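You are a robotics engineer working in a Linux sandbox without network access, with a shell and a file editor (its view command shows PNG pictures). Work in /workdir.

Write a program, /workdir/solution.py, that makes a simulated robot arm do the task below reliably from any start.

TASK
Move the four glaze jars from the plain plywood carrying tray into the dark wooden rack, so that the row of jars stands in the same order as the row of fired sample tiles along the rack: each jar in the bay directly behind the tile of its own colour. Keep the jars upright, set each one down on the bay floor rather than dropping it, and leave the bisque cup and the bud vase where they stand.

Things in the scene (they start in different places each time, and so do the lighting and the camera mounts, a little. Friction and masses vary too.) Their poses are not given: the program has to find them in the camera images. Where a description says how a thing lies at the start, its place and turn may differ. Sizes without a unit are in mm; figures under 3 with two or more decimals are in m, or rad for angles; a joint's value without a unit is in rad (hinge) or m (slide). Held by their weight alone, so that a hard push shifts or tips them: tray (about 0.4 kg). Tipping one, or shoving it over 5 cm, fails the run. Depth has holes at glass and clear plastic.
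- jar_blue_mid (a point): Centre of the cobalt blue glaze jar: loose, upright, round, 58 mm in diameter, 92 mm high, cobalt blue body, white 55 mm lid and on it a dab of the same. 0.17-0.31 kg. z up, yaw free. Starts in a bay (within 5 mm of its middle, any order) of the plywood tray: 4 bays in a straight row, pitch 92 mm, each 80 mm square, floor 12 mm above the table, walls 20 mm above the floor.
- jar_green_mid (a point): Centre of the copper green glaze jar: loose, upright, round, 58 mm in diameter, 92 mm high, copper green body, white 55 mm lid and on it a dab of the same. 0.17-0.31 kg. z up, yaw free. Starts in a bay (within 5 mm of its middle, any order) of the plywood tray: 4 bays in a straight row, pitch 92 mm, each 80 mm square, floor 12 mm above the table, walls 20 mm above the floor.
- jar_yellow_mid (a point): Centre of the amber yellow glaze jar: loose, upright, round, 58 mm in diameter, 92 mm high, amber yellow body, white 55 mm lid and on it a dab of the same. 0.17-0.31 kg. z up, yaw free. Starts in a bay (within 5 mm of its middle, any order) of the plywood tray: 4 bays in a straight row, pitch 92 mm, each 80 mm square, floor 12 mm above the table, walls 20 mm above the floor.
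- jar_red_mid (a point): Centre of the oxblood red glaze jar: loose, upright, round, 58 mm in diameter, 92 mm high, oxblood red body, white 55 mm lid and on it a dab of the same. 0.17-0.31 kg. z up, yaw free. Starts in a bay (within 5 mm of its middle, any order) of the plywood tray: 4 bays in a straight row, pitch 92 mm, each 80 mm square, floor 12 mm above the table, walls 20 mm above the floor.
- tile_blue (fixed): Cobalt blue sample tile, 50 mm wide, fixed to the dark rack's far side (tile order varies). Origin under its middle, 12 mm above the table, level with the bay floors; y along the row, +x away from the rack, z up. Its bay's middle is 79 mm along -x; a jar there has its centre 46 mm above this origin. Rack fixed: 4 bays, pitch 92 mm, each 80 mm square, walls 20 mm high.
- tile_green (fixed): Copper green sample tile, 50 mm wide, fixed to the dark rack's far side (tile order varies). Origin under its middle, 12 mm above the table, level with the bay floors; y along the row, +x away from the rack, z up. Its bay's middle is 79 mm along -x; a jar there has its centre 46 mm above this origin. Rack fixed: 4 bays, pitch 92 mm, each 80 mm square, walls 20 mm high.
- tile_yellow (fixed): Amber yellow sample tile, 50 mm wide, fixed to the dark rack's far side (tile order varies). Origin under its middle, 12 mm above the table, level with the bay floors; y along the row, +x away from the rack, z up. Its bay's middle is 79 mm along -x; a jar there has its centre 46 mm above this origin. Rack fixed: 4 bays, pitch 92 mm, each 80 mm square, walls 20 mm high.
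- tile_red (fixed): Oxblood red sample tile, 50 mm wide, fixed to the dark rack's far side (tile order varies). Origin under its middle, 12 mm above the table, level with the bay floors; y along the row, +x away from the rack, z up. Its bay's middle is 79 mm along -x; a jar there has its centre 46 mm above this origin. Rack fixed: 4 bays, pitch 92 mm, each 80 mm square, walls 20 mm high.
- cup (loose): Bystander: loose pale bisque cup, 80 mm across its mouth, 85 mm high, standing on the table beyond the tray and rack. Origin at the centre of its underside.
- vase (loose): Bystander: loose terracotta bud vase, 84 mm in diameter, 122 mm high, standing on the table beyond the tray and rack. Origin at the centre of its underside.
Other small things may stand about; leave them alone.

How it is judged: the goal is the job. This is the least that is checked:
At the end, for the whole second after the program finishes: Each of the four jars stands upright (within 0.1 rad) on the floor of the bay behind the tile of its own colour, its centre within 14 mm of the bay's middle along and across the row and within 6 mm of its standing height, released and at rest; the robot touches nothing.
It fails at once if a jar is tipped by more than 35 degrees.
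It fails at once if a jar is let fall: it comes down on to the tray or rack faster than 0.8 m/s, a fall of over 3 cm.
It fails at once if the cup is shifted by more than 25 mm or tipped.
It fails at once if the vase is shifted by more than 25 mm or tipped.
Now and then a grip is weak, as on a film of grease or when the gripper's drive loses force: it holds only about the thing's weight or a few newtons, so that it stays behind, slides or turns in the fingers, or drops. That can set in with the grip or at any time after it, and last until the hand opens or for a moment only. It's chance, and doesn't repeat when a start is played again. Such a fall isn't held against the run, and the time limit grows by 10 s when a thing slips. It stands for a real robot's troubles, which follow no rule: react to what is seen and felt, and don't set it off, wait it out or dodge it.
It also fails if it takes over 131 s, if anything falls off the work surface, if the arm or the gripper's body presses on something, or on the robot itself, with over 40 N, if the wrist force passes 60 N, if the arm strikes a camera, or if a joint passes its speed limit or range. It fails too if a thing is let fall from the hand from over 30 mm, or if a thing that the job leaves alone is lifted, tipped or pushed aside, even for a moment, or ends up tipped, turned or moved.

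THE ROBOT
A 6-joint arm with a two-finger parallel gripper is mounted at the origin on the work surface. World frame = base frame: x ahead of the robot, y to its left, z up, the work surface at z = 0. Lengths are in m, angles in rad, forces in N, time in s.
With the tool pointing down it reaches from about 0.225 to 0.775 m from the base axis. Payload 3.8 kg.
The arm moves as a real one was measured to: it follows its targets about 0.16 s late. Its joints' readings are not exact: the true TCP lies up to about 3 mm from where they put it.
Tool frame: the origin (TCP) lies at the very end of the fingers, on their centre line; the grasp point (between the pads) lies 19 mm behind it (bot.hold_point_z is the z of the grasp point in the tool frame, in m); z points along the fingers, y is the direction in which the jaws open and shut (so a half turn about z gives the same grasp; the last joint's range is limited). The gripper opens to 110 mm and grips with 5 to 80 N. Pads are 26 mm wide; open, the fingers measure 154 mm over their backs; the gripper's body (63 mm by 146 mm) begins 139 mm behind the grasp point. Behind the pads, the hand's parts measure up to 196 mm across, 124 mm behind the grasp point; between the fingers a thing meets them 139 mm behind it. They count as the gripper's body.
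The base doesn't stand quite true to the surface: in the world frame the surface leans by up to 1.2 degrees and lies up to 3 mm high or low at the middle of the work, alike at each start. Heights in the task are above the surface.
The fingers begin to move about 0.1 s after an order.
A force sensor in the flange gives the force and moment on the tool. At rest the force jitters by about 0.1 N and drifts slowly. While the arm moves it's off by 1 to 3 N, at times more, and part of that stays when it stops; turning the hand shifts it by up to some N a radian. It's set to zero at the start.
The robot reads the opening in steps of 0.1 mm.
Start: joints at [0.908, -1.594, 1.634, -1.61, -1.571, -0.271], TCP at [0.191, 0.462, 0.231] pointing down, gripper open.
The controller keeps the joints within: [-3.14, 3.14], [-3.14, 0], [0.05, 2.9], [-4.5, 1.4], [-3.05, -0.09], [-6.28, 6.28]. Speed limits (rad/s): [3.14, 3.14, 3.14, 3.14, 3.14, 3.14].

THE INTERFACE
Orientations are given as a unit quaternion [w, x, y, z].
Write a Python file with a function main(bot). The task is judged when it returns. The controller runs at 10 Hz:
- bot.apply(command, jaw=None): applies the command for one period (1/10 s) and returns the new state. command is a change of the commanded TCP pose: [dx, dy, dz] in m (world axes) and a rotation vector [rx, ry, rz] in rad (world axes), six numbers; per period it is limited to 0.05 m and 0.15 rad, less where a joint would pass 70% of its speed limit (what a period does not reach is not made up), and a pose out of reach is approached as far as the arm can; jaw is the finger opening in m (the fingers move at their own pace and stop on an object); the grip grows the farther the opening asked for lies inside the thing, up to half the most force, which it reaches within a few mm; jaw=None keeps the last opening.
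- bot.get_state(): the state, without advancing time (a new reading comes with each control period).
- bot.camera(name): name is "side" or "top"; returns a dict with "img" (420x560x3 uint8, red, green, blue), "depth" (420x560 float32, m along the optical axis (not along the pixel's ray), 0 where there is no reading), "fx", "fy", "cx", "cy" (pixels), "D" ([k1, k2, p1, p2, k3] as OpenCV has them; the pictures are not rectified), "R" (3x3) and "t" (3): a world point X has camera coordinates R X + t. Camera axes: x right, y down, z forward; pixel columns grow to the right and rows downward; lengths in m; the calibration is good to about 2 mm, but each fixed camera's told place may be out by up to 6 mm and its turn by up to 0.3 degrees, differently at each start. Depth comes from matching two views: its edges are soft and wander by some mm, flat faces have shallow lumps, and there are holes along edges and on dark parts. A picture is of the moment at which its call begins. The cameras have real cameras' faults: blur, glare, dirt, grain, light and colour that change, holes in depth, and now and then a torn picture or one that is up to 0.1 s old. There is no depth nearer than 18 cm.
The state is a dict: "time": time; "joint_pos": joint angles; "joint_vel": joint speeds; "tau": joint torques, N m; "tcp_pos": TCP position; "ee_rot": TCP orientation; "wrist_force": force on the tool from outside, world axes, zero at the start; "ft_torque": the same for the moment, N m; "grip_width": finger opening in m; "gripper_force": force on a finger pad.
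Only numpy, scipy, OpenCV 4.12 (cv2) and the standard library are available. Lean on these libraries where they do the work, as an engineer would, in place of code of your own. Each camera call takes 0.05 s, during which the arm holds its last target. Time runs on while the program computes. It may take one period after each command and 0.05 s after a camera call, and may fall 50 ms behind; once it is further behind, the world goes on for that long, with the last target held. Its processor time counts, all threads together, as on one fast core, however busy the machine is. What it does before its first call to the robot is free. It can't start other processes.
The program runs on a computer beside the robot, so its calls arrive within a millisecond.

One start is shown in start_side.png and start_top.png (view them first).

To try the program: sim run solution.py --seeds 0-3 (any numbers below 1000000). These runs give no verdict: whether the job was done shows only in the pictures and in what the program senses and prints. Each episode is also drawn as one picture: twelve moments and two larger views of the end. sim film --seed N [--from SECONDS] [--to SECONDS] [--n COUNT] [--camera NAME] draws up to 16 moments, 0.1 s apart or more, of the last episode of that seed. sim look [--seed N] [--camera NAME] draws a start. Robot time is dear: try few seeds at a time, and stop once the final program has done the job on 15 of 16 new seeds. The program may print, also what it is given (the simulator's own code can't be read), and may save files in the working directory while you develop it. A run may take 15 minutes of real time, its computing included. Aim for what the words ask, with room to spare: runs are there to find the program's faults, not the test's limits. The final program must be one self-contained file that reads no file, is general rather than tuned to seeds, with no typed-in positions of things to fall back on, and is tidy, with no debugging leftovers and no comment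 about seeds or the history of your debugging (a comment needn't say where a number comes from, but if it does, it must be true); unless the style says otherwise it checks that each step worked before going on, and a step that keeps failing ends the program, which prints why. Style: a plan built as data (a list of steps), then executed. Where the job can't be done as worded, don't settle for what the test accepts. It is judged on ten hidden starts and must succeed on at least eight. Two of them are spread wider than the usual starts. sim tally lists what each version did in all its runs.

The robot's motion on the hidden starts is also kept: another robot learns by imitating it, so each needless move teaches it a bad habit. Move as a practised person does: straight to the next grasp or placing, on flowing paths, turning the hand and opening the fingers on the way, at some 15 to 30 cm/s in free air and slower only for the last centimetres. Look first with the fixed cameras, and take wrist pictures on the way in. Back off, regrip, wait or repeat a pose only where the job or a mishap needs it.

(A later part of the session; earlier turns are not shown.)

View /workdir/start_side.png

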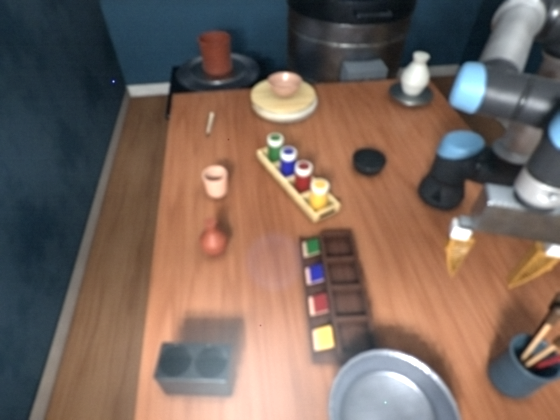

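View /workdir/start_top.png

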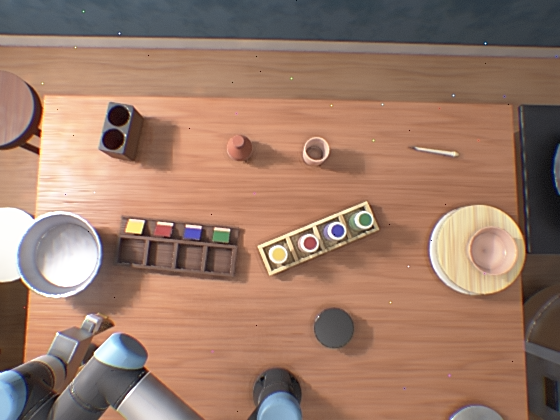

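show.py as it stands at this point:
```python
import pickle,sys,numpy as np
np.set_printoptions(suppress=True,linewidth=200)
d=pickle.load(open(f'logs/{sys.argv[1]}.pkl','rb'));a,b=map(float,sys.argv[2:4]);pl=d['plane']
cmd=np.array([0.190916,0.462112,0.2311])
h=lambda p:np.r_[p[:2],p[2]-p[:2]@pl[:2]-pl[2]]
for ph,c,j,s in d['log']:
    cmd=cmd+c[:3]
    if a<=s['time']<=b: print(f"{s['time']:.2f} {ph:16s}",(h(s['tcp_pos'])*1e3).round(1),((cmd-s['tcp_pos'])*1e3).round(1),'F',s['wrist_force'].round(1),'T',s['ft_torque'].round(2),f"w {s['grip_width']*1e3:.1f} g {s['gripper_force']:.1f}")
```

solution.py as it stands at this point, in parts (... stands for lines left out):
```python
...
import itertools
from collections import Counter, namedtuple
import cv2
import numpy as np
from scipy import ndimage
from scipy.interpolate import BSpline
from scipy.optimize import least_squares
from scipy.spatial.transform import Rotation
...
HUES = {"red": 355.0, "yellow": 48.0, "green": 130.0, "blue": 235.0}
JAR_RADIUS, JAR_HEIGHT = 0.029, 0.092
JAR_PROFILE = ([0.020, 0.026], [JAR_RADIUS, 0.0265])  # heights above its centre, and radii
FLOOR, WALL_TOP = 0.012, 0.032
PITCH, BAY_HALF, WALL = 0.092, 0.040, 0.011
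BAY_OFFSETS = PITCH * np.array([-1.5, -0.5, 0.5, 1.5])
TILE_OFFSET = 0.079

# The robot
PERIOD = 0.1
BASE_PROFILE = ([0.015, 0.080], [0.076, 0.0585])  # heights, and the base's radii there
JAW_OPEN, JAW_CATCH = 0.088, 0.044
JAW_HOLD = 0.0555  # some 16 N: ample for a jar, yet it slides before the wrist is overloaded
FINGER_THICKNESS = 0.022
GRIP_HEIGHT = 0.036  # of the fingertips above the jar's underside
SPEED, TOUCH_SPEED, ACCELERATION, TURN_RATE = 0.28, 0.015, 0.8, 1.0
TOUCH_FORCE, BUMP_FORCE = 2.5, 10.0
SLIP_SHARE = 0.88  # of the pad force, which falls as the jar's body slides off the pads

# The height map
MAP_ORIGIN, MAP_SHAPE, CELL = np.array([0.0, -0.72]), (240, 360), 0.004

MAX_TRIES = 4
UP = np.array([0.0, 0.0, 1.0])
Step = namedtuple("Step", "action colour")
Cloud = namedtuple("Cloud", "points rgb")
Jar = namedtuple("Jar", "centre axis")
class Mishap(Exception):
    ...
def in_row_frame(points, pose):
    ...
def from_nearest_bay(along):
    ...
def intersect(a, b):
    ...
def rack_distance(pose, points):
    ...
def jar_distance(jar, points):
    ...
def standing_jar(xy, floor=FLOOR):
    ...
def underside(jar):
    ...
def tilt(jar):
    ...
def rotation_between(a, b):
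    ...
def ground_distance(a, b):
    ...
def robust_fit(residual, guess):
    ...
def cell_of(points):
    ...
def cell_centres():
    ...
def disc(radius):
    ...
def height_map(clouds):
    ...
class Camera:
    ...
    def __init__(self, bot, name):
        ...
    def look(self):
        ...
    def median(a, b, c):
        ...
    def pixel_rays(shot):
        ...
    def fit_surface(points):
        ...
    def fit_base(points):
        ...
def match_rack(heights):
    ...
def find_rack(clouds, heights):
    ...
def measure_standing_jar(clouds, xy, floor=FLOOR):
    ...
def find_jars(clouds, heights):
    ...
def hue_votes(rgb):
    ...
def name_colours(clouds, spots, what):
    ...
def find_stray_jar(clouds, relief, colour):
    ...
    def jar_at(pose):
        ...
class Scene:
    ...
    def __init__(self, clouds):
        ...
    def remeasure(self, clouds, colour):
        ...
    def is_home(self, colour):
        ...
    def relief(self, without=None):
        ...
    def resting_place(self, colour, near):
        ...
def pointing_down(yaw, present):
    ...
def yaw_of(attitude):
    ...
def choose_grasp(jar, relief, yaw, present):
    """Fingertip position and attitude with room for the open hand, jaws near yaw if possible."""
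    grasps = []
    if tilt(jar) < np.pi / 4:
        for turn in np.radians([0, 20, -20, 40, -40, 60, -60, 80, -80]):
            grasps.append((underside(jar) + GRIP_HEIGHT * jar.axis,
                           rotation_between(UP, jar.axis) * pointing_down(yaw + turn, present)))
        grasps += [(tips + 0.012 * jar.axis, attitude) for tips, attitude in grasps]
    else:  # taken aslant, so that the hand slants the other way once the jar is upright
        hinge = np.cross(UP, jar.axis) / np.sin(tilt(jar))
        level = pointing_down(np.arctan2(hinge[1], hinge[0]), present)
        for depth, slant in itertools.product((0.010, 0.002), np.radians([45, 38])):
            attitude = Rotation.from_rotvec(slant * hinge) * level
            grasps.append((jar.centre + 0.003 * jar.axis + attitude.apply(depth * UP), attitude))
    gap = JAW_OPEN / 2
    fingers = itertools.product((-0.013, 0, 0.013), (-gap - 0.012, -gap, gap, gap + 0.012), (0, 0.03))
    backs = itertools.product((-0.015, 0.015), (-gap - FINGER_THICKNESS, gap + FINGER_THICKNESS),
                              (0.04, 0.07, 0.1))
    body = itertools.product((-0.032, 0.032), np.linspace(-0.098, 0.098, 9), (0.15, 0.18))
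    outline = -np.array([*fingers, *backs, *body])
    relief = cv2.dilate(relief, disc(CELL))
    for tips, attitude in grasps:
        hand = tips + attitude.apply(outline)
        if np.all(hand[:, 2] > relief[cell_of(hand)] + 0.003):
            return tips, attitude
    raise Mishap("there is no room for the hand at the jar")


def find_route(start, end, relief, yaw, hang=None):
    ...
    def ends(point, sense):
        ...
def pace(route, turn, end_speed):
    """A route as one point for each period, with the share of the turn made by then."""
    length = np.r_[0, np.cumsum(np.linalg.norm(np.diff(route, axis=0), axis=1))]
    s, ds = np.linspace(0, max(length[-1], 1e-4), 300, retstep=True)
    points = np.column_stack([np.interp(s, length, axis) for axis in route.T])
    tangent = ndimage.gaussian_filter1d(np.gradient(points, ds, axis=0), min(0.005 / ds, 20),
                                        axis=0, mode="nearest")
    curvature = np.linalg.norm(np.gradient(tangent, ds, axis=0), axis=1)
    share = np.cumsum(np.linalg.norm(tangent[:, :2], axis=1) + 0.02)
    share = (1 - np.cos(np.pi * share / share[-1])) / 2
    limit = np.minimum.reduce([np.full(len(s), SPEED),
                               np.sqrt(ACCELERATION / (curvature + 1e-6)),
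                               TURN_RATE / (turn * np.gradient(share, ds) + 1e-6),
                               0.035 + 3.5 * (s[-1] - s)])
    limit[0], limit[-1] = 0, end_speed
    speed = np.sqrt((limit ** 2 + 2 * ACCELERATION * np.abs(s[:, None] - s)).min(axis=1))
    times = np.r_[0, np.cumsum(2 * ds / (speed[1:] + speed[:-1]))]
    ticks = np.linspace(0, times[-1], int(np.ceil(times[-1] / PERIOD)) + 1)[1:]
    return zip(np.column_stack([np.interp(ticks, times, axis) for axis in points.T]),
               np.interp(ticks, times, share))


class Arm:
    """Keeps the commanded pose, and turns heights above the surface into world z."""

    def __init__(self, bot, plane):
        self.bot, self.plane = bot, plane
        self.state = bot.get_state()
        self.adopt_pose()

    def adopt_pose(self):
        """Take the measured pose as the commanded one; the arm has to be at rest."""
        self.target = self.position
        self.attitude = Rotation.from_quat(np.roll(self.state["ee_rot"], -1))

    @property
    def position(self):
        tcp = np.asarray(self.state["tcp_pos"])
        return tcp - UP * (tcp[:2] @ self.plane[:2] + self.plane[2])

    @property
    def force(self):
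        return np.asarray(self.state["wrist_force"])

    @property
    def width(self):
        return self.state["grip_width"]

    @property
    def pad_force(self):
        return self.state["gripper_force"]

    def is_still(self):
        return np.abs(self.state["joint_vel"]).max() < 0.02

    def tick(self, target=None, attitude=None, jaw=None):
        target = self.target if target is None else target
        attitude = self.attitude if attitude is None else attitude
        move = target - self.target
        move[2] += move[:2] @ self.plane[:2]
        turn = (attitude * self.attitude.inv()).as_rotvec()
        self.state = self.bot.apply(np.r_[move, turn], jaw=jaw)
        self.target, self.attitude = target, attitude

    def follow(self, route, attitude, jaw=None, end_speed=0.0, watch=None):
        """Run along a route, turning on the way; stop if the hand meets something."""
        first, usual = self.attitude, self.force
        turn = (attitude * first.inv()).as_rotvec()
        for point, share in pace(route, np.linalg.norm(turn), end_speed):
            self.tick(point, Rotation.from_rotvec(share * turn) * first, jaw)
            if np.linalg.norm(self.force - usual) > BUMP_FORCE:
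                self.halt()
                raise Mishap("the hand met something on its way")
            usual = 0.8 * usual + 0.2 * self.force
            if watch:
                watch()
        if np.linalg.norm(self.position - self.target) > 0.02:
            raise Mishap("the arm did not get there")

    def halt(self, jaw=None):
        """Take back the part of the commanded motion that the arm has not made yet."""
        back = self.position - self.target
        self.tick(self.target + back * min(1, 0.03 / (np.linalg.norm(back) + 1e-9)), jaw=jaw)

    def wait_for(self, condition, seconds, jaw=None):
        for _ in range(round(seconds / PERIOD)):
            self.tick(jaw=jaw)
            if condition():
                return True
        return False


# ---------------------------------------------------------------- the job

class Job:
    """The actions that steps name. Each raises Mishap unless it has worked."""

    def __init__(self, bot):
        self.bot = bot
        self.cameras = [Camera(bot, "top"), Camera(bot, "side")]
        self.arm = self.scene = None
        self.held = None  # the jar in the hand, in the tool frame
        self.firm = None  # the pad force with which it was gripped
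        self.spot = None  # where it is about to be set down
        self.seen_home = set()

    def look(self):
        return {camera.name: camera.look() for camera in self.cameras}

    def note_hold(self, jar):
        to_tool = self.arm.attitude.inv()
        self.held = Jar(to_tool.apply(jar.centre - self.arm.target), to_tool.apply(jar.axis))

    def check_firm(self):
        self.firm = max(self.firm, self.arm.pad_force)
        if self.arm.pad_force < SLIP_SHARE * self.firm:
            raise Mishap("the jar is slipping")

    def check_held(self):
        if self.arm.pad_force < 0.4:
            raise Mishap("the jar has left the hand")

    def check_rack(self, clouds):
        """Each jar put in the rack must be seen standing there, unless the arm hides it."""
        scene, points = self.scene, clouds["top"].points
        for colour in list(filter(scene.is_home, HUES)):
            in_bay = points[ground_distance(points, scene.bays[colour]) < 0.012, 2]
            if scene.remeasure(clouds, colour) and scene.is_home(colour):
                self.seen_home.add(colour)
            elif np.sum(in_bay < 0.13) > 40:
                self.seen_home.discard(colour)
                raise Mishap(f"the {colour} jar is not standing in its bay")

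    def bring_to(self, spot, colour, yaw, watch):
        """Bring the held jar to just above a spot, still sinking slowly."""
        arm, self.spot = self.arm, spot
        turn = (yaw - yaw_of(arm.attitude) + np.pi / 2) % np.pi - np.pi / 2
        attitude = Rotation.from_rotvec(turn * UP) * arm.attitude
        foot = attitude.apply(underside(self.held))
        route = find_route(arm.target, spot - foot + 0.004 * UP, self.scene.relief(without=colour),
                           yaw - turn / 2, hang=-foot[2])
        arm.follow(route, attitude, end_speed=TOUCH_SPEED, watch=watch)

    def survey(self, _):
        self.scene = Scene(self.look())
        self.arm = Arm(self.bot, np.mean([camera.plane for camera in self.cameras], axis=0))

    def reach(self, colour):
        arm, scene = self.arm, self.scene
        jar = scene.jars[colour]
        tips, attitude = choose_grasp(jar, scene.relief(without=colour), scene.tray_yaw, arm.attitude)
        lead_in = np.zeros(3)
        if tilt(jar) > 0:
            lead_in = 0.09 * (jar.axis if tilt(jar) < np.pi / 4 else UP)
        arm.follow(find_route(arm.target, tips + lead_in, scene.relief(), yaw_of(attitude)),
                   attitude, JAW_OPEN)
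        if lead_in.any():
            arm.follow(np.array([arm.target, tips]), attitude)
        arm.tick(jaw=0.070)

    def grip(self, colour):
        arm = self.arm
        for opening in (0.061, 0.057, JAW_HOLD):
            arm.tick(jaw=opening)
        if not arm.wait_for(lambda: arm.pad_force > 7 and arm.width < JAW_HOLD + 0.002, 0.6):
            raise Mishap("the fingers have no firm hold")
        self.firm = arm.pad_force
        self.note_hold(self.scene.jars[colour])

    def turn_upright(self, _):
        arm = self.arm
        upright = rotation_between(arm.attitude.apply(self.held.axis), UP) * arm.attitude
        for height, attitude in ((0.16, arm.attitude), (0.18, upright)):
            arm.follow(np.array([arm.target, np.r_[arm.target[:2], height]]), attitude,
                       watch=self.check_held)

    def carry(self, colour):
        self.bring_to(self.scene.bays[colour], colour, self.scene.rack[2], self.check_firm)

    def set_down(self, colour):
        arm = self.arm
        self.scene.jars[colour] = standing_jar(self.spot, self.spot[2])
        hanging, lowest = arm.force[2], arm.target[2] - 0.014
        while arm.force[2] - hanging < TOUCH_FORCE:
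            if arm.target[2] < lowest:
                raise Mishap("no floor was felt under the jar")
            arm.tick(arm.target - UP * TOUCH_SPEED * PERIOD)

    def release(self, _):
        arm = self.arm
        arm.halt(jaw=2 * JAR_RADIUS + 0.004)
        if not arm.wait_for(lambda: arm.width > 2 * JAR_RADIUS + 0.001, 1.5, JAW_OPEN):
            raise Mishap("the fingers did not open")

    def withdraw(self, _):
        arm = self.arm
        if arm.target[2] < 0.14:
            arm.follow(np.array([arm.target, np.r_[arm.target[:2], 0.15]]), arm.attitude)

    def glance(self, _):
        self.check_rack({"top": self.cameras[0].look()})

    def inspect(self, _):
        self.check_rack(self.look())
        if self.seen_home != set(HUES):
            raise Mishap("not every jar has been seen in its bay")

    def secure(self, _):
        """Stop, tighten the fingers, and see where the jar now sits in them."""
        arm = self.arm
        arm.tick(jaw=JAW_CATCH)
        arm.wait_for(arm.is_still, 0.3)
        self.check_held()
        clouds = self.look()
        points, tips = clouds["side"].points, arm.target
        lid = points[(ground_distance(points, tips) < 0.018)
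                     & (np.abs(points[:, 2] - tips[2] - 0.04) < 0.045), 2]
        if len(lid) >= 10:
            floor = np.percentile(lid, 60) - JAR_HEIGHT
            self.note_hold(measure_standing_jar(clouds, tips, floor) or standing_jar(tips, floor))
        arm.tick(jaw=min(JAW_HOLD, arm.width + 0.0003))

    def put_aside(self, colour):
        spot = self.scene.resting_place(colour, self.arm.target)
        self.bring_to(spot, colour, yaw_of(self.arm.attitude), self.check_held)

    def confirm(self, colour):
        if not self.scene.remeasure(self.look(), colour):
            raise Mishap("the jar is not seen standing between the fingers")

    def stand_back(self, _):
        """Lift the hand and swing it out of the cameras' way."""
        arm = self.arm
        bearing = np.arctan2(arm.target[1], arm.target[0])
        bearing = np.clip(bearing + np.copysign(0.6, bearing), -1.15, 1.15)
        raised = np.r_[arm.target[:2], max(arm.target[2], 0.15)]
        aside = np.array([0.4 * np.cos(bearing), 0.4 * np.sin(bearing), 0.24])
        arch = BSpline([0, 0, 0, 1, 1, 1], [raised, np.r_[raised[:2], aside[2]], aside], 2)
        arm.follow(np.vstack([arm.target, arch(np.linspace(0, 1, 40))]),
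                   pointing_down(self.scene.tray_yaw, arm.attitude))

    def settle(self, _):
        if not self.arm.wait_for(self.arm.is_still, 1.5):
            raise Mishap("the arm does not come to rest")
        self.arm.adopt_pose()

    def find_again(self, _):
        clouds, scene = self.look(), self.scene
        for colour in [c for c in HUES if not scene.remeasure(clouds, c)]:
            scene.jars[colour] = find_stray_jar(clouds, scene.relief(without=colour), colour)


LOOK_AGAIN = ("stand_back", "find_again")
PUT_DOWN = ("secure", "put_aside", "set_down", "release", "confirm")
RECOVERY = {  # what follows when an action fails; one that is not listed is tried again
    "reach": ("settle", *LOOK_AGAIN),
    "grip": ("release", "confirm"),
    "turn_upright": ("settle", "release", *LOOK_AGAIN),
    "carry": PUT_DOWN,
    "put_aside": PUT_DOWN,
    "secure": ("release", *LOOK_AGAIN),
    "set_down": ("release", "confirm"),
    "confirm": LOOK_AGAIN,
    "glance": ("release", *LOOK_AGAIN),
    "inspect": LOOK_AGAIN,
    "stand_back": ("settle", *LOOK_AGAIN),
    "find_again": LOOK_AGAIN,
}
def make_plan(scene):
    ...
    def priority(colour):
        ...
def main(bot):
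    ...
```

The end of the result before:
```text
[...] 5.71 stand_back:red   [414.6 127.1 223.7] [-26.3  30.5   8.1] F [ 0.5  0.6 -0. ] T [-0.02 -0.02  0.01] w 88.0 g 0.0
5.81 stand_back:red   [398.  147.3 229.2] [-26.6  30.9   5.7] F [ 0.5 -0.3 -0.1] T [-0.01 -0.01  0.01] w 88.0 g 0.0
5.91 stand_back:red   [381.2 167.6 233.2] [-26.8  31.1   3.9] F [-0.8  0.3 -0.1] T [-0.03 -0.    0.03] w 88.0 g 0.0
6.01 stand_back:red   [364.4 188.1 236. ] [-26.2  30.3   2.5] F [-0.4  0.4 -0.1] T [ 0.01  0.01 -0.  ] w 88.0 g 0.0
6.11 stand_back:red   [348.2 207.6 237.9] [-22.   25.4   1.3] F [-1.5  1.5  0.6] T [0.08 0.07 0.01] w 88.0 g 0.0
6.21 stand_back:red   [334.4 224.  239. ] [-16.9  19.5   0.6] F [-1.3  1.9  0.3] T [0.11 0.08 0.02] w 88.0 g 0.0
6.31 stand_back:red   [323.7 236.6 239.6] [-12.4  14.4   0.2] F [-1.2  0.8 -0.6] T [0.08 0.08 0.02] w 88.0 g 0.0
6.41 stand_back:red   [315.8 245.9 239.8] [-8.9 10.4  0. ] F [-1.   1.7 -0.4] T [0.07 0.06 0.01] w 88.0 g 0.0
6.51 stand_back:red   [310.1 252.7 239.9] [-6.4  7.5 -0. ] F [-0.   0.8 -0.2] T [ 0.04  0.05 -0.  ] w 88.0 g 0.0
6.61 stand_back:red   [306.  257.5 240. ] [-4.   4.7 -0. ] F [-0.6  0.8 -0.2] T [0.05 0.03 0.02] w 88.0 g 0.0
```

```bash
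cd /workdir; python3 - <<'E'
s=open('solution.py').read()
def rep(a,b):
    global s
    assert s.count(a)==1,a
    s=s.replace(a,b)
rep('"secure": ("release", *LOOK_AGAIN)','"secure": ("release", "confirm")')
rep('''    def secure(self, _):
        """Stop, tighten the fingers, and see where the jar now sits in them."""
        arm = self.arm
''','''    def secure(self, colour):
        """Stop, tighten the fingers, and see where the jar now sits in them."""
        arm, bay = self.arm, self.scene.bays[colour]
        if ground_distance(arm.target, bay) < 0.02:
            self.scene.jars[colour] = standing_jar(bay)  # where to look first if it has gone
''')
rep("the jar is not seen standing between the fingers","the jar is not seen standing where it was expected")
open('solution.py','w').write(s)
E
. ft.sh; ft 22 "{0:(1,.0578,999),1:(8,.061,999),2:(13,.061,999),3:(5,.061,999)}"
```

```text
seed 22: stopped at 36.15 s: the arm or the gripper's body pressed on something with over 40 N (36.15 s, 0.34 s of it while the program computed)
  peaks (forces smoothed over 0.04 s; joint_speed as a share of its limit): {'wrist_N': 23.24, 'joint_speed': 0.44}
  printed:
    INJECT carry:red (1, 0.0578, 999) 4.2
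    'carry red' failed: the jar is slipping.
    'secure red' failed: the jar has left the hand.
    INJECT carry:green (8, 0.061, 999) 12.5
    'carry green' failed: the jar is slipping.
    'secure green' failed: the jar has left the hand.
    'confirm green' failed: the jar is not seen standing where it was expected.
    stray green [ 0.538 -0.083  0.053] [ 0.92 -0.22  0.33]
    INJECT carry:blue (13, 0.061, 999) 29.3
    'carry blue' failed: the jar is slipping.
    'confirm blue' failed: the jar is not seen standing where it was expected.
    'stand_back blue' failed: the hand met something on its way.
    stray blue [ 0.324 -0.022  0.028] [-0.82  0.57  0.02]
seed 22 drawn, picture: /workdir/pics/film_40_22.png
1 run
```

```bash
cd /workdir; sim film --seed 22 --from 12 --to 25 --n 16 --camera side; sim film --seed 22 --from 29 --to 36.1 --n 16 --camera side; ls -lt logs | head -3
```

View /workdir/pics/film_40_22.png

```text
picture: /workdir/pics/part_0_22.png
picture: /workdir/pics/part_1_22.png
total 291956
-rw-r--r-- 1 agent agent 19999264 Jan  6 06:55 da099.pkl
-rw-r--r-- 1 agent agent 19957884 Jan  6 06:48 6cb84.pkl
```

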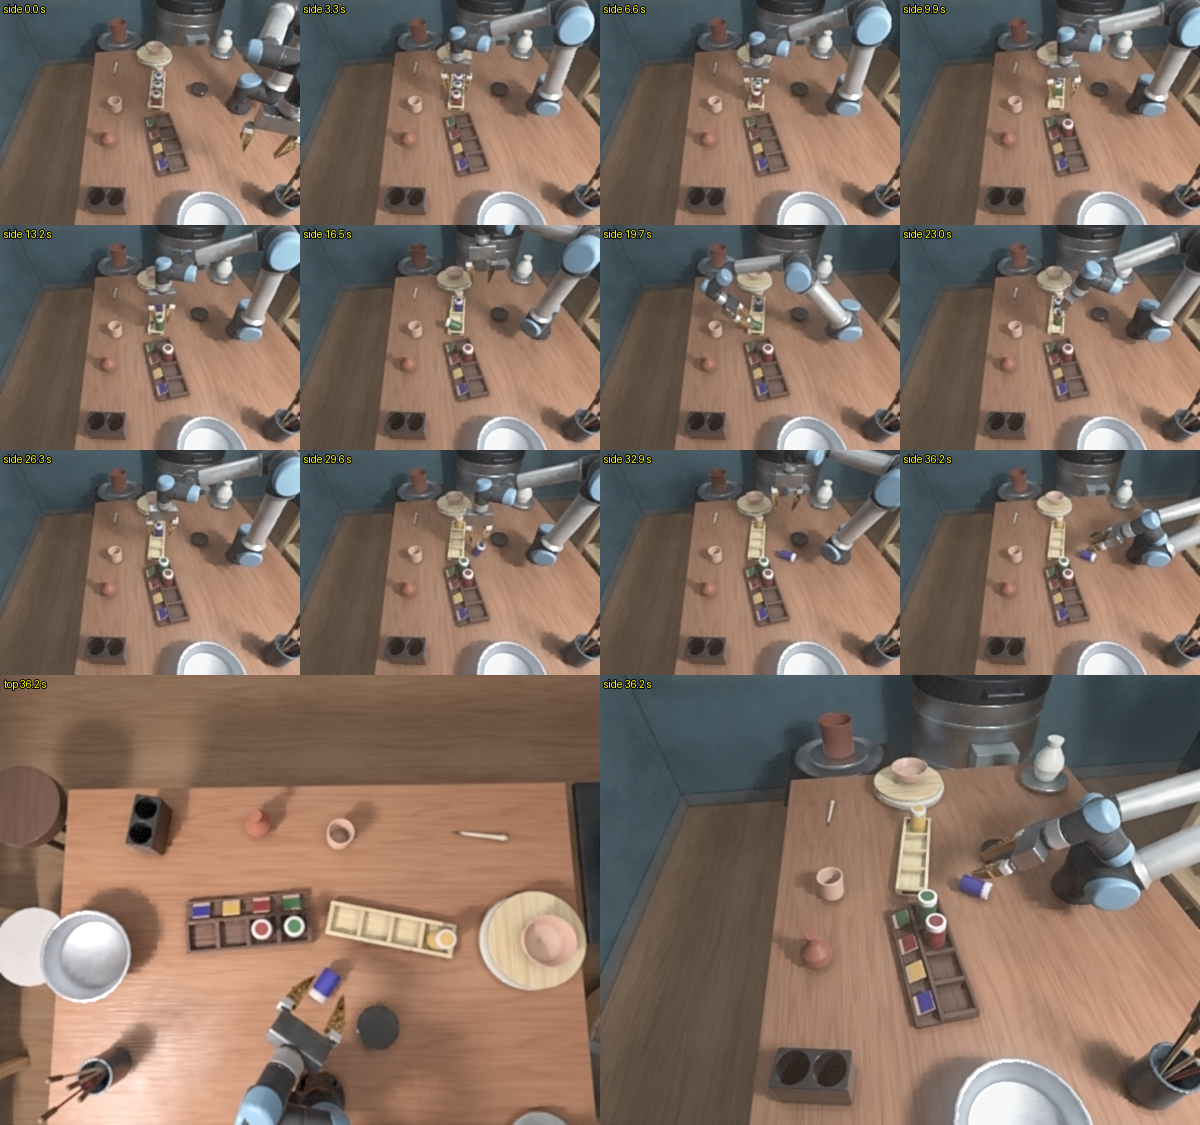

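View /workdir/pics/part_1_22.png

```bash
cd /workdir; sim film --seed 22 --from 12.4 --to 13.9 --n 16 --camera side
```

View /workdir/pics/part_2_22.png

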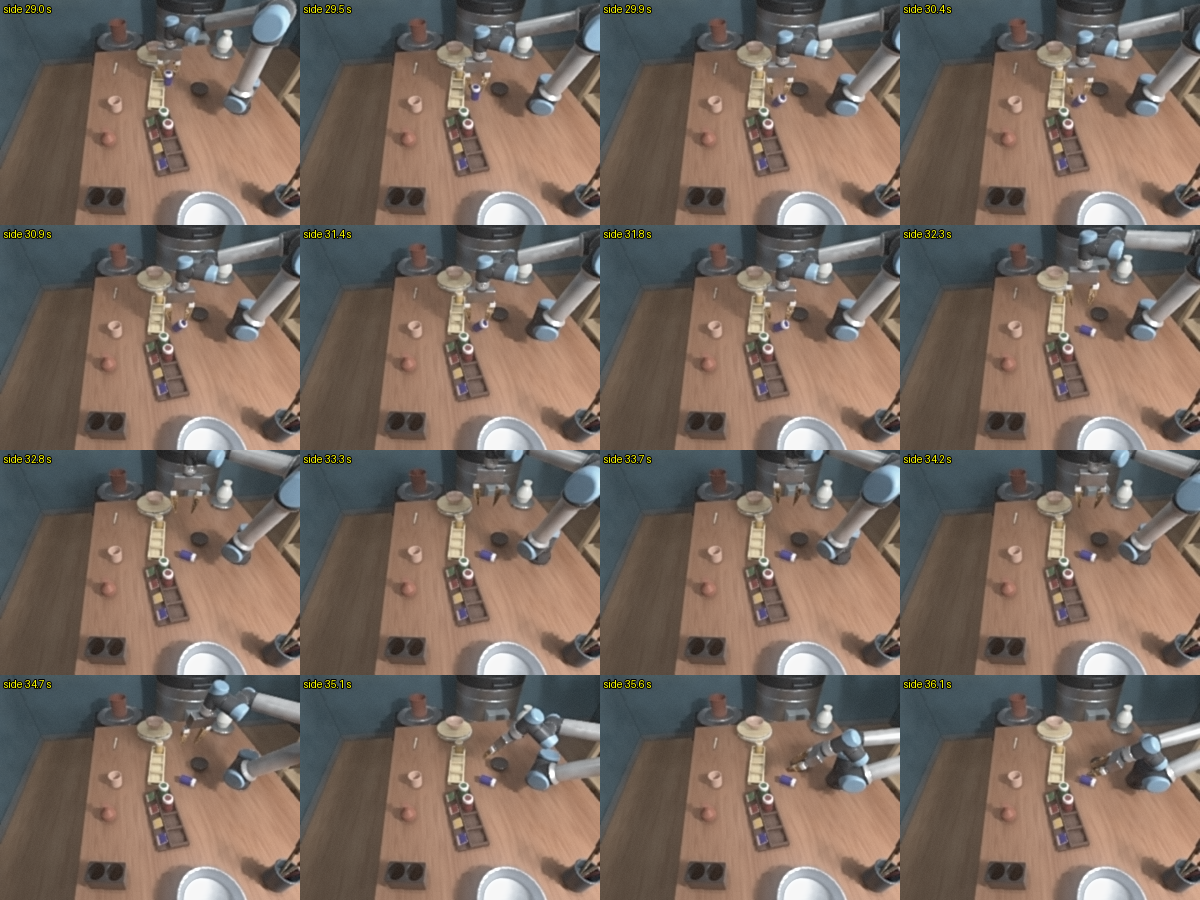

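```text
picture: /workdir/pics/part_2_22.png
```

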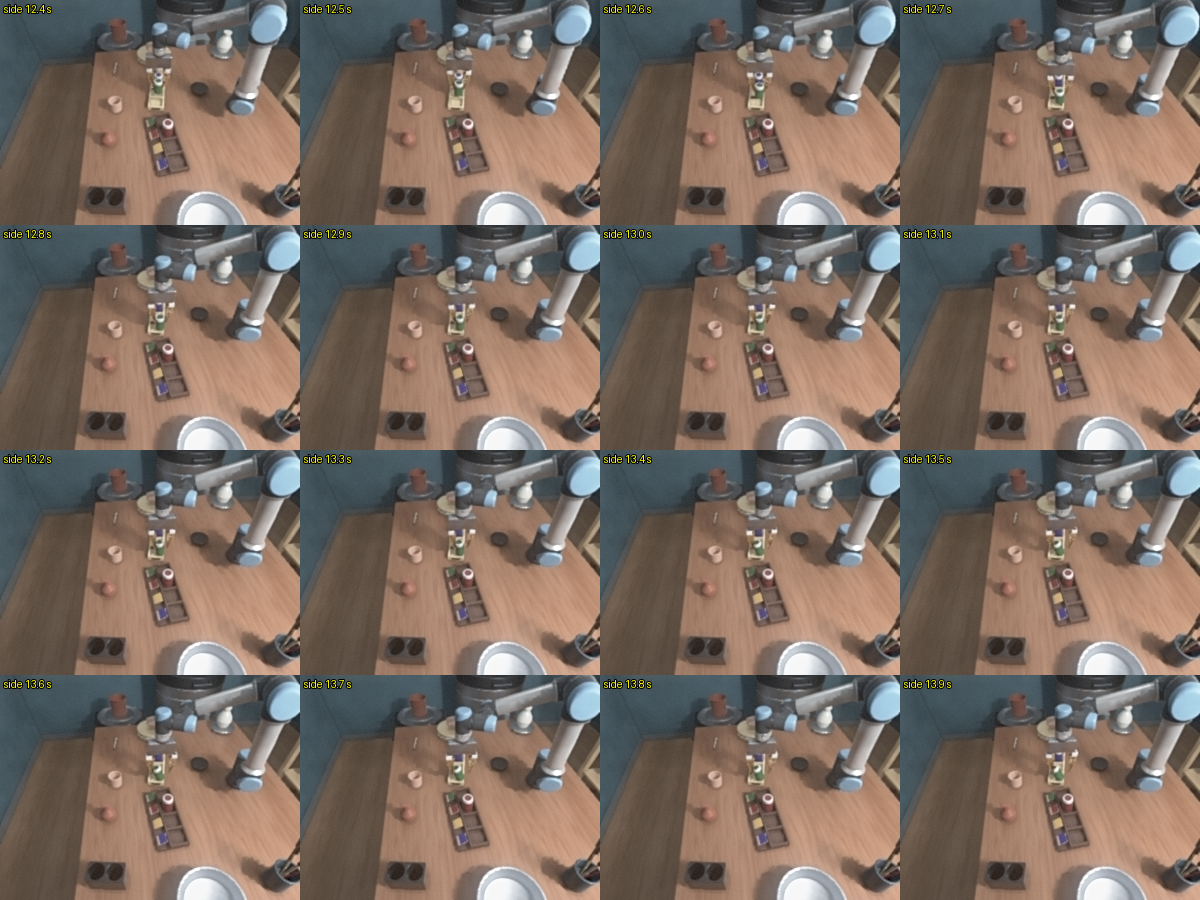

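```bash
cd /workdir; python3 - <<'E'
s=open('solution.py').read()
def rep(a,b):
    global s
    assert s.count(a)==1,a
    s=s.replace(a,b)
rep('''np.radians([45, 38])):
            attitude = Rotation.from_rotvec(slant * hinge) * level
            grasps.append((jar.centre + 0.003 * jar.axis + attitude.apply(depth * UP), attitude))
''','''np.radians([45, 52])):
            attitude = Rotation.from_rotvec(slant * hinge) * level
            grasps.append((jar.centre + 0.003 * jar.axis + attitude.apply(depth * UP), attitude))
''')
rep('''        if np.all(hand[:, 2] > relief[cell_of(hand)] + 0.003):
''','''        wrist = attitude.apply(-WRIST_LENGTH * UP)
        wrists = tips + np.array([wrist, rotation_between(jar.axis, UP).apply(wrist)])
        radii = np.linalg.norm(wrists[:, :2], axis=1)  # at the grasp, and with the jar upright
        if (np.all(hand[:, 2] > relief[cell_of(hand)] + 0.003)
                and WRIST_RANGE[0] < radii.min() and radii.max() < WRIST_RANGE[1]):
''')
rep("FINGER_THICKNESS = 0.022\n","FINGER_THICKNESS = 0.022\nWRIST_LENGTH = 0.33  # from the fingertips back to the wrist, roughly\nWRIST_RANGE = (0.25, 0.79)  # allowed distances of the wrist from the base axis\n")
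rep("no room for the hand at the jar","no room for the hand and wrist at the jar")
rep("2.5, 10.0","2.5, 12.0")
rep("if self.arm.pad_force < 0.4:","if self.arm.pad_force < 0.4 or self.arm.width < JAW_CATCH + 0.001:")
rep('''        if len(lid) >= 10:
            floor = np.percentile(lid, 60) - JAR_HEIGHT
            self.note_hold(measure_standing_jar(clouds, tips, floor) or standing_jar(tips, floor))
''','''        # A jar whose lid is out of sight is taken to hang as low as it can.
        floor = (np.percentile(lid, 60) if len(lid) >= 10 else tips[2] + 0.01) - JAR_HEIGHT
        self.note_hold(measure_standing_jar(clouds, tips, floor) or standing_jar(tips, floor))
''')
rep("arm.force[2], arm.target[2] - 0.014","arm.force[2], self.spot[2] + GRIP_HEIGHT - 0.01")
open('solution.py','w').write(s)
E
. ft.sh; ft 23 "{0:(4,.0575,999),1:(14,.0574,999),2:(7,.061,999),3:(16,.061,999)}";  ft 24 "{0:(5,.061,999),1:(10,.0573,999),2:(19,.061,999)}"
```

```text
seed 23: ran (52.22 s, 0.72 s of it while the program computed)
  peaks (forces smoothed over 0.04 s; joint_speed as a share of its limit): {'wrist_N': 11.46, 'joint_speed': 0.41}
  printed:
    INJECT carry:green (4, 0.0575, 999) 3.8
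    'carry green' failed: the jar is slipping.
    'secure green' failed: the jar has left the hand.
    'confirm green' failed: the jar is not seen standing where it was expected.
    stray green [0.447 0.161 0.062] [-0.04  0.77  0.64]
    INJECT carry:blue (14, 0.0574, 999) 20.7
    'carry blue' failed: the jar is slipping.
    INJECT carry:yellow (7, 0.061, 999) 28.2
    'carry yellow' failed: the jar is slipping.
    'secure yellow' failed: the jar has left the hand.
    'confirm yellow' failed: the jar is not seen standing where it was expected.
    stray yellow [0.447 0.216 0.054] [ 0.   -0.93  0.37]
    INJECT carry:red (16, 0.061, 999) 44.8
    'carry red' failed: the jar is slipping.
    'secure red' failed: the jar has left the hand.
    'confirm red' failed: the jar is not seen standing where it was expected.
    stray red [0.404 0.002 0.029] [-0.08 -1.    0.02]
    'reach red' failed: there is no room for the hand and wrist at the jar.
    stray red [0.404 0.003 0.028] [-0.08 -1.    0.  ]
    'reach red' failed: there is no room for the hand and wrist at the jar.
    stray red [0.403 0.002 0.028] [-0.08 -1.    0.01]
    'reach red' failed: there is no room for the hand and wrist at the jar.
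    stray red [0.404 0.002 0.029] [-0.07 -1.    0.  ]
    Stopped: 'reach red' failed 4 times: there is no room for the hand and wrist at the jar.
    log c2948 t 50.9
seed 23 drawn, picture: /workdir/pics/film_41_23.png
1 run
seed 24: ran (54.69 s, 0.44 s of it while the program computed)
  peaks (forces smoothed over 0.04 s; joint_speed as a share of its limit): {'wrist_N': 20.34, 'joint_speed': 0.33}
  printed:
    INJECT carry:yellow (5, 0.061, 999) 4.8
    'carry yellow' failed: the jar is slipping.
    'secure yellow' failed: the jar has left the hand.
    'confirm yellow' failed: the jar is not seen standing where it was expected.
    stray yellow [ 0.482 -0.175  0.053] [-0.35 -0.85  0.38]
    INJECT carry:red (10, 0.0573, 999) 19.7
    'carry red' failed: the jar is slipping.
    'secure red' failed: the jar has left the hand.
    'confirm red' failed: the jar is not seen standing where it was expected.
    stray red [ 0.418 -0.081  0.046] [0. 0. 1.]
    INJECT carry:green (19, 0.061, 999) 34.8
    'carry green' failed: the jar is slipping.
    'put_aside green' failed: the hand met something on its way.
    'secure green' failed: the jar has left the hand.
    'confirm green' failed: the jar is not seen standing where it was expected.
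    stray green [0.479 0.083 0.045] [0. 0. 1.]
    Done: each jar is seen standing in the bay behind its tile.
    log a765f t 53.4
seed 24 drawn, picture: /workdir/pics/film_42_24.png
1 run
```

View /workdir/pics/film_41_23.png

```bash
cd /workdir; python3 show.py c2948 3.5 5.6; python3 show.py a765f 4.7 6.3; python3 show.py a765f 34.7 37.3
```

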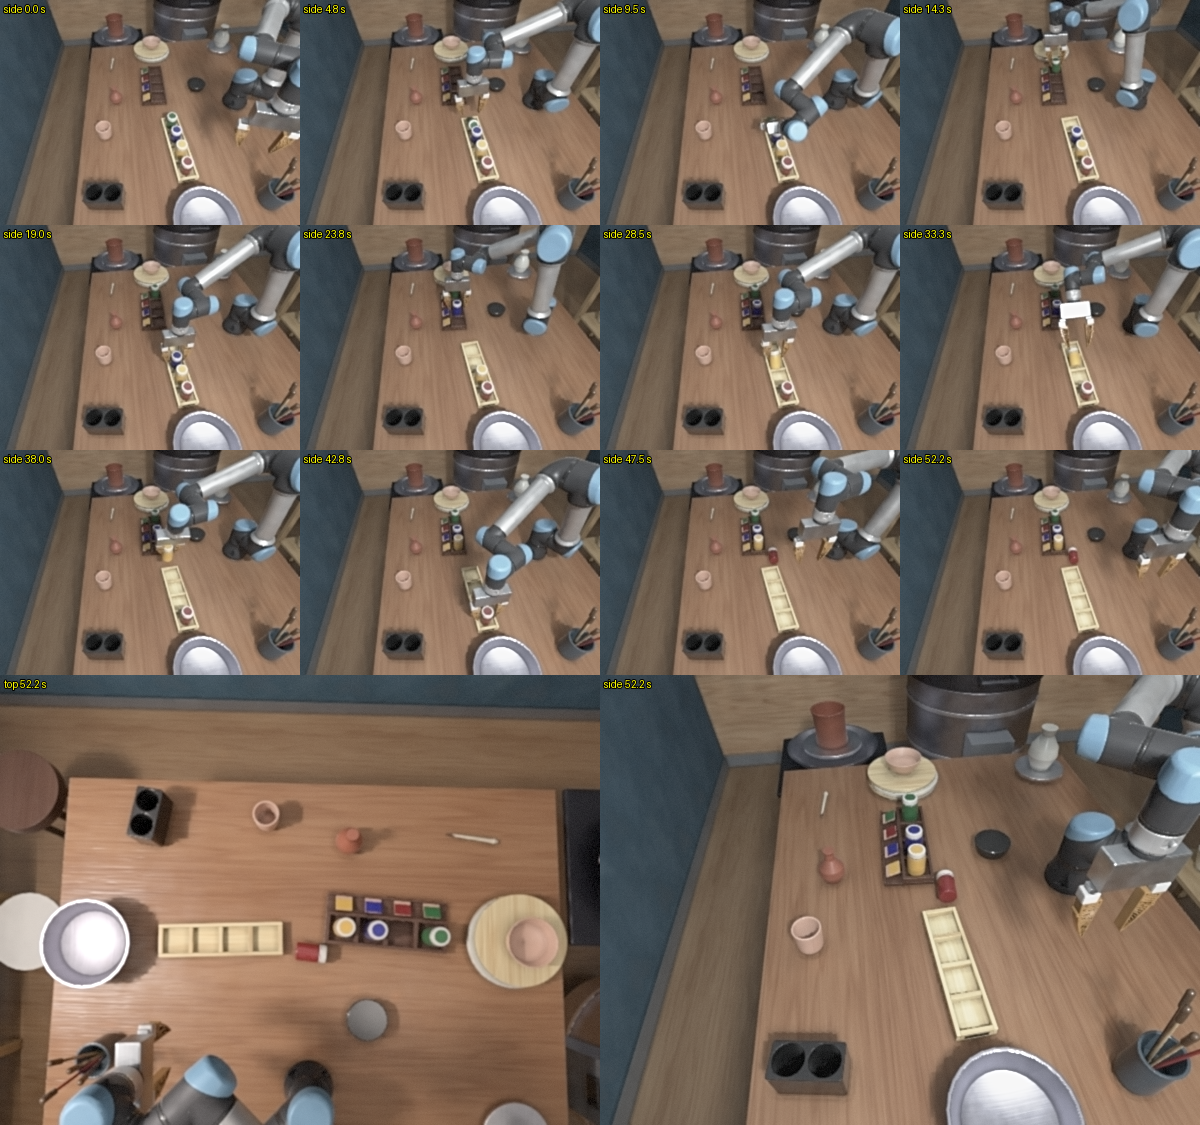

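```text
3.59 carry:green      [446.1 141.8  48.3] [ 0.2 -0.   3.5] F [-1.6  3.2 -1.7] T [-0.02 -0.04  0.11] w 55.9 g 13.5
3.69 carry:green      [445.9 141.8  50.9] [ 0.3  0.  12.4] F [-2.5  3.3 -3.2] T [-0.02 -0.    0.11] w 55.9 g 13.6
3.79 carry:green      [446.  141.7  58.7] [ 0.3 -1.1 18.6] F [-1.7  3.5 -3.7] T [0.01 0.02 0.1 ] w 55.9 g 13.6
3.89 carry:green      [446.3 140.4  69.9] [ 0.3 -8.8 15.6] F [-1.2  3.7 -1.7] T [ 0.16 -0.02  0.11] w 55.9 g 13.7
3.99 carry:green      [446.7 134.2  79.7] [  0.4 -20.7  10.7] F [-1.6  4.2 -1.8] T [ 0.25 -0.01  0.12] w 57.3 g 0.9
4.09 secure:green     [447.2 122.7  86.4] [-0.1 -9.2  4. ] F [-2.1  2.7  1.3] T [-0.16  0.03  0.12] w 57.5 g 0.1
4.19 secure:green     [447.3 116.4  89.2] [-0.2 -2.9  1.2] F [-1.3  3.1  0.3] T [-0.12 -0.    0.13] w 57.5 g 0.0
4.29 secure:green     [447.2 114.4  90. ] [-0.1 -0.9  0.3] F [-1.7  3.1 -0.6] T [-0.05  0.    0.12] w 57.5 g 0.0
4.39 secure:green     [447.2 113.8  90.3] [-0.  -0.3  0.1] F [-1.6  3.5 -0.2] T [-0.02  0.    0.12] w 57.5 g 0.0
4.49 release:green    [447.1 113.6  90.4] [ 0.   0.2 -0.1] F [-1.5  3.4 -0.2] T [-0.01  0.01  0.12] w 57.5 g 0.0
4.59 release:green    [447.1 113.7  90.3] [ 0.   0.1 -0. ] F [-1.3  3.7 -0.3] T [-0.01 -0.    0.13] w 61.5 g 0.0
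4.99 stand_back:green [447.1 113.8  90.6] [ 0.1 -0.   3.6] F [-1.4  4.  -0.7] T [-0.01  0.01  0.12] w 88.0 g 0.0
5.09 stand_back:green [447.  113.8  93.4] [ 0.2  0.  12.6] F [-1.9  4.  -1. ] T [-0.01  0.02  0.12] w 88.0 g 0.0
5.19 stand_back:green [447.  113.8 101.8] [ 0.2 -0.  23.7] F [-1.   3.3 -2.7] T [-0.01  0.02  0.1 ] w 88.0 g 0.0
5.29 stand_back:green [447.2 113.8 117.2] [-0.1  0.  34.1] F [-2.   3.2 -1.4] T [-0.01  0.01  0.1 ] w 88.0 g 0.0
5.39 stand_back:green [447.4 114.  138.4] [-3.3  2.9 33.5] F [-1.3  2.6 -1.2] T [-0.06 -0.04  0.12] w 88.0 g 0.0
5.49 stand_back:green [445.3 116.3 159.8] [-9.9  9.4 29.8] F [-1.   2.2 -0.3] T [-0.13 -0.11  0.1 ] w 88.0 g 0.0
5.59 stand_back:green [439.  122.8 179. ] [-18.4  18.   26.1] F [-0.6  2.  -0.5] T [-0.17 -0.14  0.11] w 88.0 g 0.0
4.77 carry:yellow     [ 483.5 -153.7   69.6] [ 2.7  5.7 16.9] F [-0.8 -0.3 -1.9] T [-0.13  0.04  0.02] w 55.9 g 15.6
4.87 carry:yellow     [ 485.6 -149.7   80.1] [ 6.6 14.4 11.2] F [-1.3 -0.4 -1.6] T [-0.2   0.08  0.02] w 55.9 g 15.6
4.97 carry:yellow     [ 490.3 -140.3   87.2] [11.2 24.8  4.8] F [-0.4 -0.7  0.6] T [-0.17  0.08  0.01] w 60.3 g 0.0
5.07 secure:yellow    [ 496.8 -126.4   90.5] [ 4.7 10.9  1.5] F [0.2 1.2 0.4] T [ 0.25 -0.12  0.03] w 61.0 g 0.0
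5.17 secure:yellow    [ 500.  -118.9   91.6] [1.5 3.4 0.4] F [-0.8  0.7 -0.3] T [ 0.13 -0.05  0.03] w 61.0 g 0.0
5.27 secure:yellow    [ 501.  -116.5   91.9] [0.4 1.  0.1] F [-0.4  0.3 -0.4] T [ 0.03 -0.01  0.01] w 61.0 g 0.0
5.37 secure:yellow    [ 501.3 -115.8   92. ] [0.1 0.3 0. ] F [-0.5 -0.5 -0.3] T [ 0.   -0.01  0.  ] w 61.0 g 0.0
5.47 release:yellow   [ 501.4 -115.6   92. ] [-0.1 -0.2 -0. ] F [-0.7 -0.2 -0.4] T [0.   0.01 0.  ] w 61.0 g 0.0
5.57 release:yellow   [ 501.4 -115.7   92. ] [-0.  -0.1 -0. ] F [-0.7 -0.3 -0.5] T [-0.01  0.01  0.01] w 61.9 g 0.0
5.97 stand_back:yellow [ 501.3 -115.7   92.3] [ 0.1 -0.   3.6] F [-0.5 -0.8 -0.7] T [-0.01  0.    0.  ] w 88.0 g 0.0
6.07 stand_back:yellow [ 501.2 -115.7   95.1] [ 0.2 -0.1 12.6] F [-0.9 -0.2 -1.8] T [-0.01  0.02  0.03] w 88.0 g 0.0
6.17 stand_back:yellow [ 501.2 -115.7  103.5] [ 0.2 -0.1 23.9] F [-0.7  0.3 -2.3] T [-0.01  0.02  0.01] w 88.0 g 0.0
6.27 stand_back:yellow [ 501.4 -115.8  118.9] [-0.1 -0.  33.5] F [-0.2  0.2 -1.1] T [-0.    0.01  0.02] w 88.0 g 0.0
34.77 carry:green      [459.8  24.2  91.9] [ 7.3 42.7  0. ] F [-0.5 -1.6 -2.4] T [-0.    0.01 -0.  ] w 55.9 g 14.3
34.88 carry:green      [465.   51.5  91.9] [ 8.9 42.4 -0. ] F [-0.8 -1.4 -2. ] T [0.01 0.03 0.02] w 55.9 g 14.3
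34.98 carry:green      [471.4  78.5  92.1] [11.  42.  -0.2] F [-0.7 -0.7  0.2] T [0.01 0.04 0.02] w 60.3 g 0.0
35.08 secure:green     [478.2 102.9  92.4] [ 4.2 17.5 -0.4] F [-0.8  0.5  9.9] T [-0.1   0.69  0.06] w 61.0 g 4.8
35.17 secure:green     [481.6 114.7  92.9] [ 0.8  5.7 -0.9] F [-3.1  0.1 16.4] T [-0.31  1.46  0.04] w 61.1 g 7.9
35.27 secure:green     [482.6 118.6  93.1] [-0.2  1.8 -1.1] F [-3.7 -1.5 17.9] T [-0.28  1.66  0.02] w 61.1 g 8.5
35.38 secure:green     [482.9 119.8  93.1] [-0.5  0.6 -1.1] F [-3.9 -1.7 17.4] T [-0.29  1.69  0.02] w 61.1 g 8.6
35.77 secure:green     [483.1 120.3  93.1] [-0.7  0.1 -1.1] F [-3.6 -1.6 17.8] T [-0.27  1.68  0.01] w 61.1 g 8.6
35.88 put_aside:green  [483.  120.3  93.4] [-0.6  0.1  2.2] F [-3.3 -1.7 15.4] T [-0.26  1.45  0.  ] w 61.1 g 7.4
35.98 put_aside:green  [482.6 120.3  95.4] [-0.2  0.1 10.7] F [-0.6 -0.7  1.8] T [-0.15  0.33  0.01] w 61.1 g 1.6
36.08 put_aside:green  [482.7 120.4 100.3] [-0.1 -0.1 -4.8] F [-0.3  0.2  1.4] T [-0.01 -0.01  0.01] w 61.0 g 0.0
36.17 secure:green     [482.7 120.4  98.5] [-0.1 -0.  -3.1] F [ 0.1 -0.3  0.2] T [0.02 0.01 0.01] w 61.0 g 0.0
36.27 secure:green     [482.5 120.3  96.4] [ 0.1  0.  -1. ] F [-0.4 -0.6  0.2] T [ 0.01 -0.    0.02] w 61.0 g 0.0
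36.38 secure:green     [482.6 120.3  95.7] [ 0.   0.  -0.3] F [-0.3 -0.6 -0.1] T [0.   0.01 0.  ] w 61.0 g 0.0
36.48 release:green    [482.6 120.3  95.6] [-0.  -0.   0.2] F [-0.3 -0.6 -0.2] T [0.   0.   0.01] w 61.0 g 0.0
36.58 release:green    [482.6 120.3  95.6] [-0.  -0.   0.1] F [-0.4 -0.2 -0.3] T [-0.    0.    0.01] w 61.9 g 0.0
36.98 stand_back:green [482.5 120.3  96. ] [ 0.1 -0.   3.4] F [-0.5 -0.7 -0.5] T [-0.02  0.01 -0.  ] w 88.0 g 0.0
37.08 stand_back:green [482.4 120.3  98.7] [ 0.2  0.  12. ] F [ 0.  -0.2 -1.2] T [-0.01  0.01  0.  ] w 88.0 g 0.0
37.17 stand_back:green [482.4 120.3 106.7] [ 0.2  0.  22.6] F [ 1.  -0.5 -1.8] T [-0.01  0.02 -0.  ] w 88.0 g 0.0
37.27 stand_back:green [482.6 120.3 121.3] [-0.1  0.1 32.1] F [-0.9  0.4 -2.2] T [-0.03  0.01  0.01] w 88.0 g 0.0
```

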